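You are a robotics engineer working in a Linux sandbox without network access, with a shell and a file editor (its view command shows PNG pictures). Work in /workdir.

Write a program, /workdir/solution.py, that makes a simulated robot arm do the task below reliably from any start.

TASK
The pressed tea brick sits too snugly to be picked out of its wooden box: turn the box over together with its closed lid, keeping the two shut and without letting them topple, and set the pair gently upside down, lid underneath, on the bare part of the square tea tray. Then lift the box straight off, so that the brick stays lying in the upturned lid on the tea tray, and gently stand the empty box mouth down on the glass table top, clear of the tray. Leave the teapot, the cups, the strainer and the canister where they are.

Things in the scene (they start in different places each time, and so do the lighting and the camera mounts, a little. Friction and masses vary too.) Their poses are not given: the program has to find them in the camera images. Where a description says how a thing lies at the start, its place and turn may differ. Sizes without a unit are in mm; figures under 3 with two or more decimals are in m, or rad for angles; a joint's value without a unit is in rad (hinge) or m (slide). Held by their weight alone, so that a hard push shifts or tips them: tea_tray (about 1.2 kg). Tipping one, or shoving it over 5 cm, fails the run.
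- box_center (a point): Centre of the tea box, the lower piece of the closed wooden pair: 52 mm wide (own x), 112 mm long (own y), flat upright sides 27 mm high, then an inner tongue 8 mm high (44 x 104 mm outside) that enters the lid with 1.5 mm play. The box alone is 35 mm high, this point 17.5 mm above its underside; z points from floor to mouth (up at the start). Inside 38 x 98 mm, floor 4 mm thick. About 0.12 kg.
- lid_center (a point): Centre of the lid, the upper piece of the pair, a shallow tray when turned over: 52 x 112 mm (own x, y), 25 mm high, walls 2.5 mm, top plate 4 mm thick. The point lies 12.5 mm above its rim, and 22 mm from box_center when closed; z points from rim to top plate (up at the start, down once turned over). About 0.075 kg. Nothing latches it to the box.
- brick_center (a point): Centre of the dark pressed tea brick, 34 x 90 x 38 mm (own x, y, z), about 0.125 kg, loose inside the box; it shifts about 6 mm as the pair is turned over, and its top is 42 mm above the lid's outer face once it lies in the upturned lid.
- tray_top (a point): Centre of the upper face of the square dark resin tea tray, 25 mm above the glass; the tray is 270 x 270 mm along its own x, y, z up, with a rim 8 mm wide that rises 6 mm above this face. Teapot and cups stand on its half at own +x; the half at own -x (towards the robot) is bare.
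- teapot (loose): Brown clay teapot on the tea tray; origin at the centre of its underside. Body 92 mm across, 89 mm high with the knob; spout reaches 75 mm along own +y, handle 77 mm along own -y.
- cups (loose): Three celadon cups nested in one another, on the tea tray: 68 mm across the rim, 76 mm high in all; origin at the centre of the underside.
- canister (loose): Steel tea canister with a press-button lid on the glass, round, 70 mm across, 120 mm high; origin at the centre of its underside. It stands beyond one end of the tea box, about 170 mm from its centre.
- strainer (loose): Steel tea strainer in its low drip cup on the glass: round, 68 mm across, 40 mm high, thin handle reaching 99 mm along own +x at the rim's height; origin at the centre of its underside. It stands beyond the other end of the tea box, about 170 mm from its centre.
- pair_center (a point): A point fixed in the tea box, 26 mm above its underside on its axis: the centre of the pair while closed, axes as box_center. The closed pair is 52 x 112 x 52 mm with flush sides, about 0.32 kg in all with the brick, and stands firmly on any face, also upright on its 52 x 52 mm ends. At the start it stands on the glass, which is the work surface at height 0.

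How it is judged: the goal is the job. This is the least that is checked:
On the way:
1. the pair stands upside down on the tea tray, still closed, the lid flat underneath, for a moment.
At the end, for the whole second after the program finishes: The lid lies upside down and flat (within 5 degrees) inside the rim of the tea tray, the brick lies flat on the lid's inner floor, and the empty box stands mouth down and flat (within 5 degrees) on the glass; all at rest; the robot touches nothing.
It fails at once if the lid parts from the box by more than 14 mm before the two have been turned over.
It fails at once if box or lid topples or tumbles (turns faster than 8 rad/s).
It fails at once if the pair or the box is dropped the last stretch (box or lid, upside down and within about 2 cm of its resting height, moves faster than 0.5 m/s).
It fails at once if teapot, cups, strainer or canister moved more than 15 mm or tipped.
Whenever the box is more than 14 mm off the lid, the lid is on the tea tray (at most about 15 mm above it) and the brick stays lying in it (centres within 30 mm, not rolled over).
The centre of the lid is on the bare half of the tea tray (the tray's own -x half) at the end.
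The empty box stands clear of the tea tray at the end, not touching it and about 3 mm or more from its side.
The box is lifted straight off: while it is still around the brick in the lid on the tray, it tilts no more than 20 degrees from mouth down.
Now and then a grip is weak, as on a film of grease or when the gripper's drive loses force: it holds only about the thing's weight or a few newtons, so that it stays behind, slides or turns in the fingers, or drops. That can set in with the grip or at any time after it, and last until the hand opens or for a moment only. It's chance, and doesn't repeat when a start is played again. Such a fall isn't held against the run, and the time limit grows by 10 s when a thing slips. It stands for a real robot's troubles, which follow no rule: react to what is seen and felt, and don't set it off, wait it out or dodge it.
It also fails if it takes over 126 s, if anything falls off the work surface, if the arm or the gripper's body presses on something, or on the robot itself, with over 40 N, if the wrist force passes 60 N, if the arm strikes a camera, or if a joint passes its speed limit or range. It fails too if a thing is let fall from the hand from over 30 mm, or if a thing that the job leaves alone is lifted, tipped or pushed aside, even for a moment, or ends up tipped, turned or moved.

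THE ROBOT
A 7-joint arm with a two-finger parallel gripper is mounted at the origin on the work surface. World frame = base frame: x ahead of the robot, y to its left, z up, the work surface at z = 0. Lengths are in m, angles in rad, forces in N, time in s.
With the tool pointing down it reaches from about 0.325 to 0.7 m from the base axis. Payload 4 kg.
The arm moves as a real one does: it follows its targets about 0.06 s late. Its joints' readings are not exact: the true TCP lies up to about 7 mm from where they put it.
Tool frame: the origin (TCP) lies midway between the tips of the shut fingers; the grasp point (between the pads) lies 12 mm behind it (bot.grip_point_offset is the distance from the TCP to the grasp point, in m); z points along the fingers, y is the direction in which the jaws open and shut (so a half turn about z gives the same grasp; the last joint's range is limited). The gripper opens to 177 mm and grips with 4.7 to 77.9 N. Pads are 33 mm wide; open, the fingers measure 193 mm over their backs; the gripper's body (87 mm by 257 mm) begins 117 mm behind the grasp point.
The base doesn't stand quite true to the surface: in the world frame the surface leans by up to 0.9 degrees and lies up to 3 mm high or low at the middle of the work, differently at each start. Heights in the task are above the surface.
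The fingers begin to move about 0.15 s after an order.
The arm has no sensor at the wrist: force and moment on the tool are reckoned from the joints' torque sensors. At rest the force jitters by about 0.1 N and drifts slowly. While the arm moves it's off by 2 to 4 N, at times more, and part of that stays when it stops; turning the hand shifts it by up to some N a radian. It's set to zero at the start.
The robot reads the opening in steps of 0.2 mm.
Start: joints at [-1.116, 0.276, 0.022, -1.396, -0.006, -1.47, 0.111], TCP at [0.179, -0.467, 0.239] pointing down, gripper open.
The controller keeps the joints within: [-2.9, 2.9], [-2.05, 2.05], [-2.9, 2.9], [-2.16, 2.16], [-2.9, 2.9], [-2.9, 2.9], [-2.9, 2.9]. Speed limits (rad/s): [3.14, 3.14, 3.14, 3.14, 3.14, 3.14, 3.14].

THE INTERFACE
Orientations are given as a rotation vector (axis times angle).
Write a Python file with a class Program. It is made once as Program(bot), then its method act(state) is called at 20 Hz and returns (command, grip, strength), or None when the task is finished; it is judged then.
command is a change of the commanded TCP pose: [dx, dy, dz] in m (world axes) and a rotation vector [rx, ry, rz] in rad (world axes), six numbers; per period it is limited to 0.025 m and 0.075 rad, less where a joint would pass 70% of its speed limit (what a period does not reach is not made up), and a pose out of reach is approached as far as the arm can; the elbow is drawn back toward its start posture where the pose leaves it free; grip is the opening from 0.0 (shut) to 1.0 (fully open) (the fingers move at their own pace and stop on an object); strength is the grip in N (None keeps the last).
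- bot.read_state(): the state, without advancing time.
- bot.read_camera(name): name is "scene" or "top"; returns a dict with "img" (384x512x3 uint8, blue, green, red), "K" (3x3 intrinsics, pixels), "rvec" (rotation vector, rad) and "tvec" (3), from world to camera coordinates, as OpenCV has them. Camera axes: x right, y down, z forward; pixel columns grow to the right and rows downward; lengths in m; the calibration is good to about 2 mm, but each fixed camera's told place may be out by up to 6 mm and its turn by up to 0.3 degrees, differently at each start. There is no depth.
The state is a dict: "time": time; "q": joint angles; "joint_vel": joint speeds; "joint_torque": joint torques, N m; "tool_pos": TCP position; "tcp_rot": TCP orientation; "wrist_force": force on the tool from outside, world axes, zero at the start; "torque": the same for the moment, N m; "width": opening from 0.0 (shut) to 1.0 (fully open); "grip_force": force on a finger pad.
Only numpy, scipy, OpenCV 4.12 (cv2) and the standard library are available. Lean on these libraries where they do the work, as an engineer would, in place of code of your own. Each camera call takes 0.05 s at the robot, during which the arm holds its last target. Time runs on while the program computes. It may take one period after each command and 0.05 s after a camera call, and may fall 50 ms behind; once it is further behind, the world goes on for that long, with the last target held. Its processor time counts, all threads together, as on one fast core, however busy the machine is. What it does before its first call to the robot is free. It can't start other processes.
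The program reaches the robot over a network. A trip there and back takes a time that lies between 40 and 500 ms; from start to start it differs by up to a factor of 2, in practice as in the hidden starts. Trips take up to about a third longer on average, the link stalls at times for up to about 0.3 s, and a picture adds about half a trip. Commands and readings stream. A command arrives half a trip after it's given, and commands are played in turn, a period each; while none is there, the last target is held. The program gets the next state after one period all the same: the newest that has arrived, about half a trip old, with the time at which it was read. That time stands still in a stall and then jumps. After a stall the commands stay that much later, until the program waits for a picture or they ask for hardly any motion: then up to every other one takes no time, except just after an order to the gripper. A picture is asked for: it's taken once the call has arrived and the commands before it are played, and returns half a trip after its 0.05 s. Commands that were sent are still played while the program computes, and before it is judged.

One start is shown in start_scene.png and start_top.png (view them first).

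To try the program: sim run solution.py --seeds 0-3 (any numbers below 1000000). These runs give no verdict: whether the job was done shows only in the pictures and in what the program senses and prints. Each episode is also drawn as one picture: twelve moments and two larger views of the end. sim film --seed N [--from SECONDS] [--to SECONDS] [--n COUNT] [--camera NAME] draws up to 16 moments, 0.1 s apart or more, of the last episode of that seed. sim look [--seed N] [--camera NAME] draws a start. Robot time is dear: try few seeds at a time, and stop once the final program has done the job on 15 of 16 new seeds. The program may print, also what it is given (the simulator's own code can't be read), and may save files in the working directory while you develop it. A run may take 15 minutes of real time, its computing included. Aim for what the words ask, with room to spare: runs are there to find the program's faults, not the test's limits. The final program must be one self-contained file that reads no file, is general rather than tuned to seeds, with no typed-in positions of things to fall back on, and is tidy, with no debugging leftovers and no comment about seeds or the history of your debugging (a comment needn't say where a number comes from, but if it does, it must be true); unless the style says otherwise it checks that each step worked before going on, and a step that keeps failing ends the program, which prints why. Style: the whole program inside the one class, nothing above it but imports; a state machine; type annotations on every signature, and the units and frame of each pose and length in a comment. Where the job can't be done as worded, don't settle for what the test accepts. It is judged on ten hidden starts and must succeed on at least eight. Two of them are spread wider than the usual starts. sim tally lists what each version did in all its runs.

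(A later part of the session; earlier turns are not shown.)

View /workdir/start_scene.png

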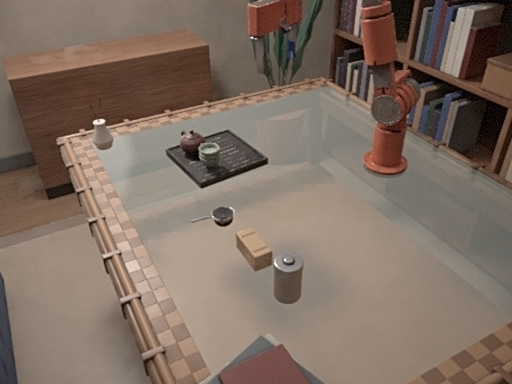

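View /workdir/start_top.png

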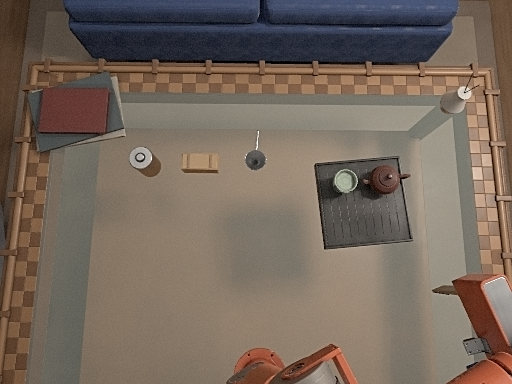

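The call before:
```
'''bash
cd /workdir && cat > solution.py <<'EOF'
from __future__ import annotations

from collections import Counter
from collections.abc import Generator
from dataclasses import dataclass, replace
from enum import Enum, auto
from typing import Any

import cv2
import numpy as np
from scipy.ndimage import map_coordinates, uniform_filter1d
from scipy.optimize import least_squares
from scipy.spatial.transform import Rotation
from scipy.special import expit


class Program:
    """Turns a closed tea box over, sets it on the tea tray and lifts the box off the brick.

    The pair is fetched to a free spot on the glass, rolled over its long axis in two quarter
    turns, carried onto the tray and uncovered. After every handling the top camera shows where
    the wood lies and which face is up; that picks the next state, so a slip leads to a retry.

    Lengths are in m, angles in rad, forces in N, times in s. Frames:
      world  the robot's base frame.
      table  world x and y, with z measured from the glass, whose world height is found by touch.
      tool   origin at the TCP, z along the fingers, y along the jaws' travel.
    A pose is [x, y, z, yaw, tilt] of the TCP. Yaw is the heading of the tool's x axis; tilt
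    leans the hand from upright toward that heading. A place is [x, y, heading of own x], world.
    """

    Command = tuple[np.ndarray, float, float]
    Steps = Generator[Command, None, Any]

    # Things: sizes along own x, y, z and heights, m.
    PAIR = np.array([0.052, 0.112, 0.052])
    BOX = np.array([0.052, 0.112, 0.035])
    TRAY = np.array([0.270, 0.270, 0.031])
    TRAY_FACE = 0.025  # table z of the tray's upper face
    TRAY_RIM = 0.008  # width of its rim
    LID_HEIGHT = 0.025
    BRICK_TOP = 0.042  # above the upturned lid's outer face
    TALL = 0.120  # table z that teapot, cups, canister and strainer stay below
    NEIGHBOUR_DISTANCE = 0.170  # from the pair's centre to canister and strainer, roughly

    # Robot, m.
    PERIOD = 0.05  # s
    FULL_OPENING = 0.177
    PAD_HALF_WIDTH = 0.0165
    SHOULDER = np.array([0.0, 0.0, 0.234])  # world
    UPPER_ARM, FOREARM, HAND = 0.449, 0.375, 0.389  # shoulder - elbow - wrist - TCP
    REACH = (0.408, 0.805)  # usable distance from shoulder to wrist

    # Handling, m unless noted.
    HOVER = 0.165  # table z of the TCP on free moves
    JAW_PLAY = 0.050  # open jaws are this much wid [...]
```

View /workdir/dev/a.png

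```text
   darkness [ 0.242 -0.029] 0.75
   0.0 s  pair at [ 0.68   0.12  -0.014], tray at [ 0.472 -0.184 -0.105], turning spot [0.395 0.144 1.92 ]
  t 0.28 zmax 0.015 0.060 [-1.585  0.   ] [0.349 0.   ] [-1.222  0.   ] [-0.105  0.   ] view [ 0.416  0.058  0.165 -1.431  0.785] [ 0.301 -0.328  0.165 -0.524  0.   ]
   darkness [ 0.232 -0.011] 0.82
   0.0 s  pair at [ 0.642 -0.221 -0.25 ], tray at [ 0.616  0.232 -0.14 ], turning spot [0.448 0.039 1.658]
  t 0.35 zmax 0.015 0.060 [-1.821  0.   ] [0.087 0.   ] [-1.484  0.   ] [-0.14  0.  ] view [ 0.449 -0.024  0.165 -1.623  0.785] [0.363 0.344 0.165 0.209 0.   ]
   darkness [ 0.235 -0.008] 0.88
   0.0 s  pair at [0.649 0.226 0.572], tray at [ 0.456 -0.208  0.   ], turning spot [0.319 0.224 2.182]
  t 0.41 zmax 0.015 0.060 [-0.999  0.   ] [0.611 0.   ] [-0.96  0.  ] [0. 0.] view [ 0.369  0.127  0.165 -1.239  0.785] [ 0.274 -0.35   0.165 -0.419  0.   ]
   darkness [ 0.231 -0.026] 0.84
   0.0 s  pair at [ 0.621 -0.305 -0.1  ], tray at [ 0.6    0.232 -0.105], turning spot [0.418 0.037 1.658]
  t 0.31 zmax 0.015 0.060 [-1.67  0.  ] [0.087 0.   ] [1.658 0.   ] [-0.105  0.   ] view [ 0.42   0.007  0.165  1.588 -0.785] [0.36  0.347 0.165 0.244 0.   ]
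   darkness [ 0.206 -0.016] 0.73
   0.0 s  pair at [ 0.666 -0.268 -0.023], tray at [ 0.596  0.156 -0.035], turning spot [ 0.418 -0.037  1.484]
  t 0.32 zmax 0.015 0.060 [-1.594  0.   ] [-0.087  0.   ] [-1.658  0.   ] [-0.035  0.   ] view [ 0.415 -0.066  0.165 -1.728  0.785] [0.402 0.298 0.165 0.314 0.   ]
   darkness [ 0.252 -0.046] 0.92
   0.0 s  pair at [ 0.558  0.119 -0.367], tray at [ 0.528 -0.272 -0.14 ], turning spot [ 0.27  -0.322  0.698]
  t 0.51 zmax 0.149 0.060 [1.204 0.   ] [-0.873  0.   ] [-2.443  0.   ] [-0.14  0.  ] view [ 0.247 -0.34   0.165 -2.513  0.785] [ 0.325 -0.38   0.165 -0.489  0.   ]
   darkness [ 0.227 -0.037] 0.8
   0.0 s  pair at [ 0.513  0.26  -0.248], tray at [ 0.548 -0.344  0.105], turning spot [ 0.297 -0.297  0.785]
  t 0.46 zmax 0.149 0.060 [1.323 0.   ] [-0.785  0.   ] [-2.356  0.   ] [0.105 0.   ] view [ 0.276 -0.317  0.165 -2.426  0.785] [ 0.309 -0.393  0.165 -0.175  0.   ]
   darkness [ 0.191 -0.008] 0.78
   0.0 s  pair at [ 0.516 -0.314 -0.05 ], tray at [ 0.616  0.24  -0.035], turning spot [ 0.377 -0.101  1.309]
  t 0.39 zmax 0.015 0.060 [-1.621  0.   ] [-0.262  0.   ] [-1.833  0.   ] [-0.035  0.   ] view [ 0.377 -0.101  0.165 -1.833  0.785] [0.362 0.345 0.165 0.314 0.   ]
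   darkness [ 0.235 -0.047] 0.84
   0.0 s  pair at [ 0.691  0.146 -0.204], tray at [ 0.54  -0.284  0.122], turning spot [ 0.384 -0.068  1.396]
  t 0.25 zmax 0.015 0.060 [1.367 0.   ] [-0.175  0.   ] [-1.745  0.   ] [0.122 0.   ] view [ 0.378 -0.094  0.165 -1.815  0.785] [ 0.312 -0.391  0.165 -0.227  0.   ]
   darkness [ 0.21  -0.029] 0.8
   0.0 s  pair at [ 0.632 -0.31  -0.52 ], tray at [0.516 0.116 0.105], turning spot [ 0.381 -0.177  1.134]
  t 0.27 zmax 0.015 0.060 [-2.091  0.   ] [-0.436  0.   ] [-2.007  0.   ] [0.105 0.   ] view [ 0.381 -0.177  0.165 -2.007  0.785] [0.369 0.284 0.165 0.524 0.   ]
   darkness [ 0.258 -0.034] 0.93
   0.0 s  pair at [ 0.52   0.097 -0.188], tray at [ 0.5   -0.288 -0.122], turning spot [ 0.241 -0.344  0.611]
  t 0.44 zmax 0.149 0.060 [1.383 0.   ] [-0.96  0.  ] [-2.531  0.   ] [-0.122  0.   ] view [ 0.216 -0.36   0.165 -2.601  0.785] [ 0.303 -0.398  0.165 -0.471  0.   ]
   darkness [ 0.217 -0.009] 0.79
   0.0 s  pair at [ 0.631 -0.256 -0.507], tray at [ 0.612  0.144 -0.105], turning spot [ 0.418 -0.037  1.484]
  t 0.28 zmax 0.015 0.060 [-2.078  0.   ] [-0.087  0.   ] [1.484 0.   ] [-0.105  0.   ] view [ 0.415 -0.066  0.165  1.414 -0.785] [0.387 0.317 0.165 0.314 0.   ]
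   darkness [ 0.221 -0.025] 0.85
   0.0 s  pair at [ 0.593  0.236 -0.423], tray at [ 0.66  -0.268 -0.157], turning spot [ 0.39  -0.225  1.047]
  t 0.56 zmax 0.149 0.060 [1.148 0.   ] [-0.524  0.   ] [-2.094  0.   ] [-0.157  0.   ] view [ 0.373 -0.252  0.165 -2.164  0.785] [ 0.363 -0.343  0.165 -0.506  0.   ]
   darkness [ 0.236 -0.014] 0.88
   0.0 s  pair at [0.667 0.121 0.319], tray at [ 0.516 -0.172  0.07 ], turning spot [0.395 0.144 1.92 ]
  t 0.26 zmax 0.015 0.060 [-1.251  0.   ] [0.349 0.   ] [-1.222  0.   ] [0.07 0.  ] view [ 0.416  0.058  0.165 -1.431  0.785] [ 0.365 -0.321  0.165 -0.279  0.   ]
   darkness [ 0.201 -0.015] 0.81
   0.0 s  pair at [ 0.527 -0.251 -0.604], tray at [ 0.548  0.108 -0.052], turning spot [ 0.299 -0.251  0.873]
  t 0.26 zmax 0.015 0.060 [-2.175  0.   ] [-0.698  0.   ] [-2.269  0.   ] [-0.052  0.   ] view [ 0.281 -0.271  0.165 -2.339  0.785] [0.397 0.299 0.165 0.367 0.   ]
   darkness [ 0.223 -0.027] 0.89
   0.0 s  pair at [0.677 0.08  0.031], tray at [ 0.456 -0.148  0.105], turning spot [ 0.251 -0.299  0.698]
  t 0.52 zmax 0.149 0.060 [-1.54  0.  ] [-0.873  0.   ] [-2.443  0.   ] [0.105 0.   ] view [ 0.229 -0.316  0.165 -2.513  0.785] [ 0.296 -0.301  0.165 -0.314  0.   ]
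   darkness [ 0.172 -0.009] 0.82
   0.0 s  pair at [ 0.528 -0.219  0.017], tray at [0.572 0.232 0.035], turning spot [0.299 0.251 2.269]
  t 0.46 zmax 0.149 0.060 [-1.554  0.   ] [0.698 0.   ] [-0.873  0.   ] [0.035 0.   ] view [ 0.356  0.159  0.165 -1.152  0.785] [0.358 0.349 0.165 0.384 0.   ]
   darkness [ 0.219 -0.042] 0.74
   0.0 s  pair at [ 0.668  0.216 -0.223], tray at [ 0.552 -0.304  0.   ], turning spot [ 0.384 -0.068  1.396]
  t 0.25 zmax 0.015 0.060 [1.348 0.   ] [-0.175  0.   ] [-1.745  0.   ] [0. 0.] view [ 0.378 -0.094  0.165 -1.815  0.785] [ 0.309 -0.393  0.165 -0.349  0.   ]
   darkness [ 0.202 -0.027] 0.84
   0.0 s  pair at [ 0.687  0.121 -0.723], tray at [ 0.488 -0.256  0.   ], turning spot [0.353 0.165 2.007]
  t 0.31 zmax 0.015 0.060 [0.848 0.   ] [0.436 0.   ] [-1.134  0.   ] [0. 0.] view [ 0.38   0.088  0.165 -1.344  0.785] [ 0.311 -0.386  0.165 -0.349  0.   ]
   darkness [ 0.249 -0.041] 0.83
   0.0 s  pair at [0.622 0.211 0.189], tray at [ 0.62  -0.332  0.14 ], turning spot [ 0.435 -0.116  1.309]
  t 0.26 zmax 0.015 0.060 [-1.382  0.   ] [-0.262  0.   ] [-1.833  0.   ] [0.14 0.  ] view [ 0.425 -0.147  0.165 -1.902  0.785] [ 0.386 -0.318  0.165 -0.     0.   ]
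   darkness [ 0.213 -0.025] 0.77
   0.0 s  pair at [ 0.599 -0.222 -0.339], tray at [ 0.544  0.148 -0.122], turning spot [ 0.395 -0.144  1.222]
  t 0.27 zmax 0.015 0.060 [-1.909  0.   ] [-0.349  0.   ] [-1.92  0.  ] [-0.122  0.   ] view [ 0.395 -0.144  0.165 -1.92   0.785] [0.372 0.334 0.165 0.297 0.   ]
   darkness [ 0.202 -0.024] 0.82
   0.0 s  pair at [0.647 0.298 0.33 ], tray at [ 0.536 -0.36   0.105], turning spot [ 0.395 -0.144  1.222]
  t 0.24 zmax 0.015 0.060 [-1.24  0.  ] [-0.349  0.   ] [-1.92  0.  ] [0.105 0.   ] view [ 0.384 -0.171  0.165 -1.99   0.785] [ 0.295 -0.403  0.165 -0.175  0.   ]
   darkness [ 0.208 -0.015] 0.75
   0.0 s  pair at [ 0.673 -0.242 -0.393], tray at [ 0.528  0.208 -0.087], turning spot [ 0.406 -0.109  1.309]
  t 0.27 zmax 0.015 0.060 [-1.963  0.   ] [-0.262  0.   ] [-1.833  0.   ] [-0.087  0.   ] view [ 0.406 -0.109  0.165 -1.833  0.785] [0.356 0.352 0.165 0.262 0.   ]
   darkness [ 0.199 -0.021] 0.77
   0.0 s  pair at [0.69  0.163 0.055], tray at [ 0.476 -0.308 -0.122], turning spot [0.418 0.037 1.658]
  t 0.24 zmax 0.015 0.060 [-1.516  0.   ] [0.087 0.   ] [-1.484  0.   ] [-0.122  0.   ] view [ 0.419 -0.022  0.165 -1.623  0.785] [ 0.279 -0.415  0.165 -0.471  0.   ]
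```

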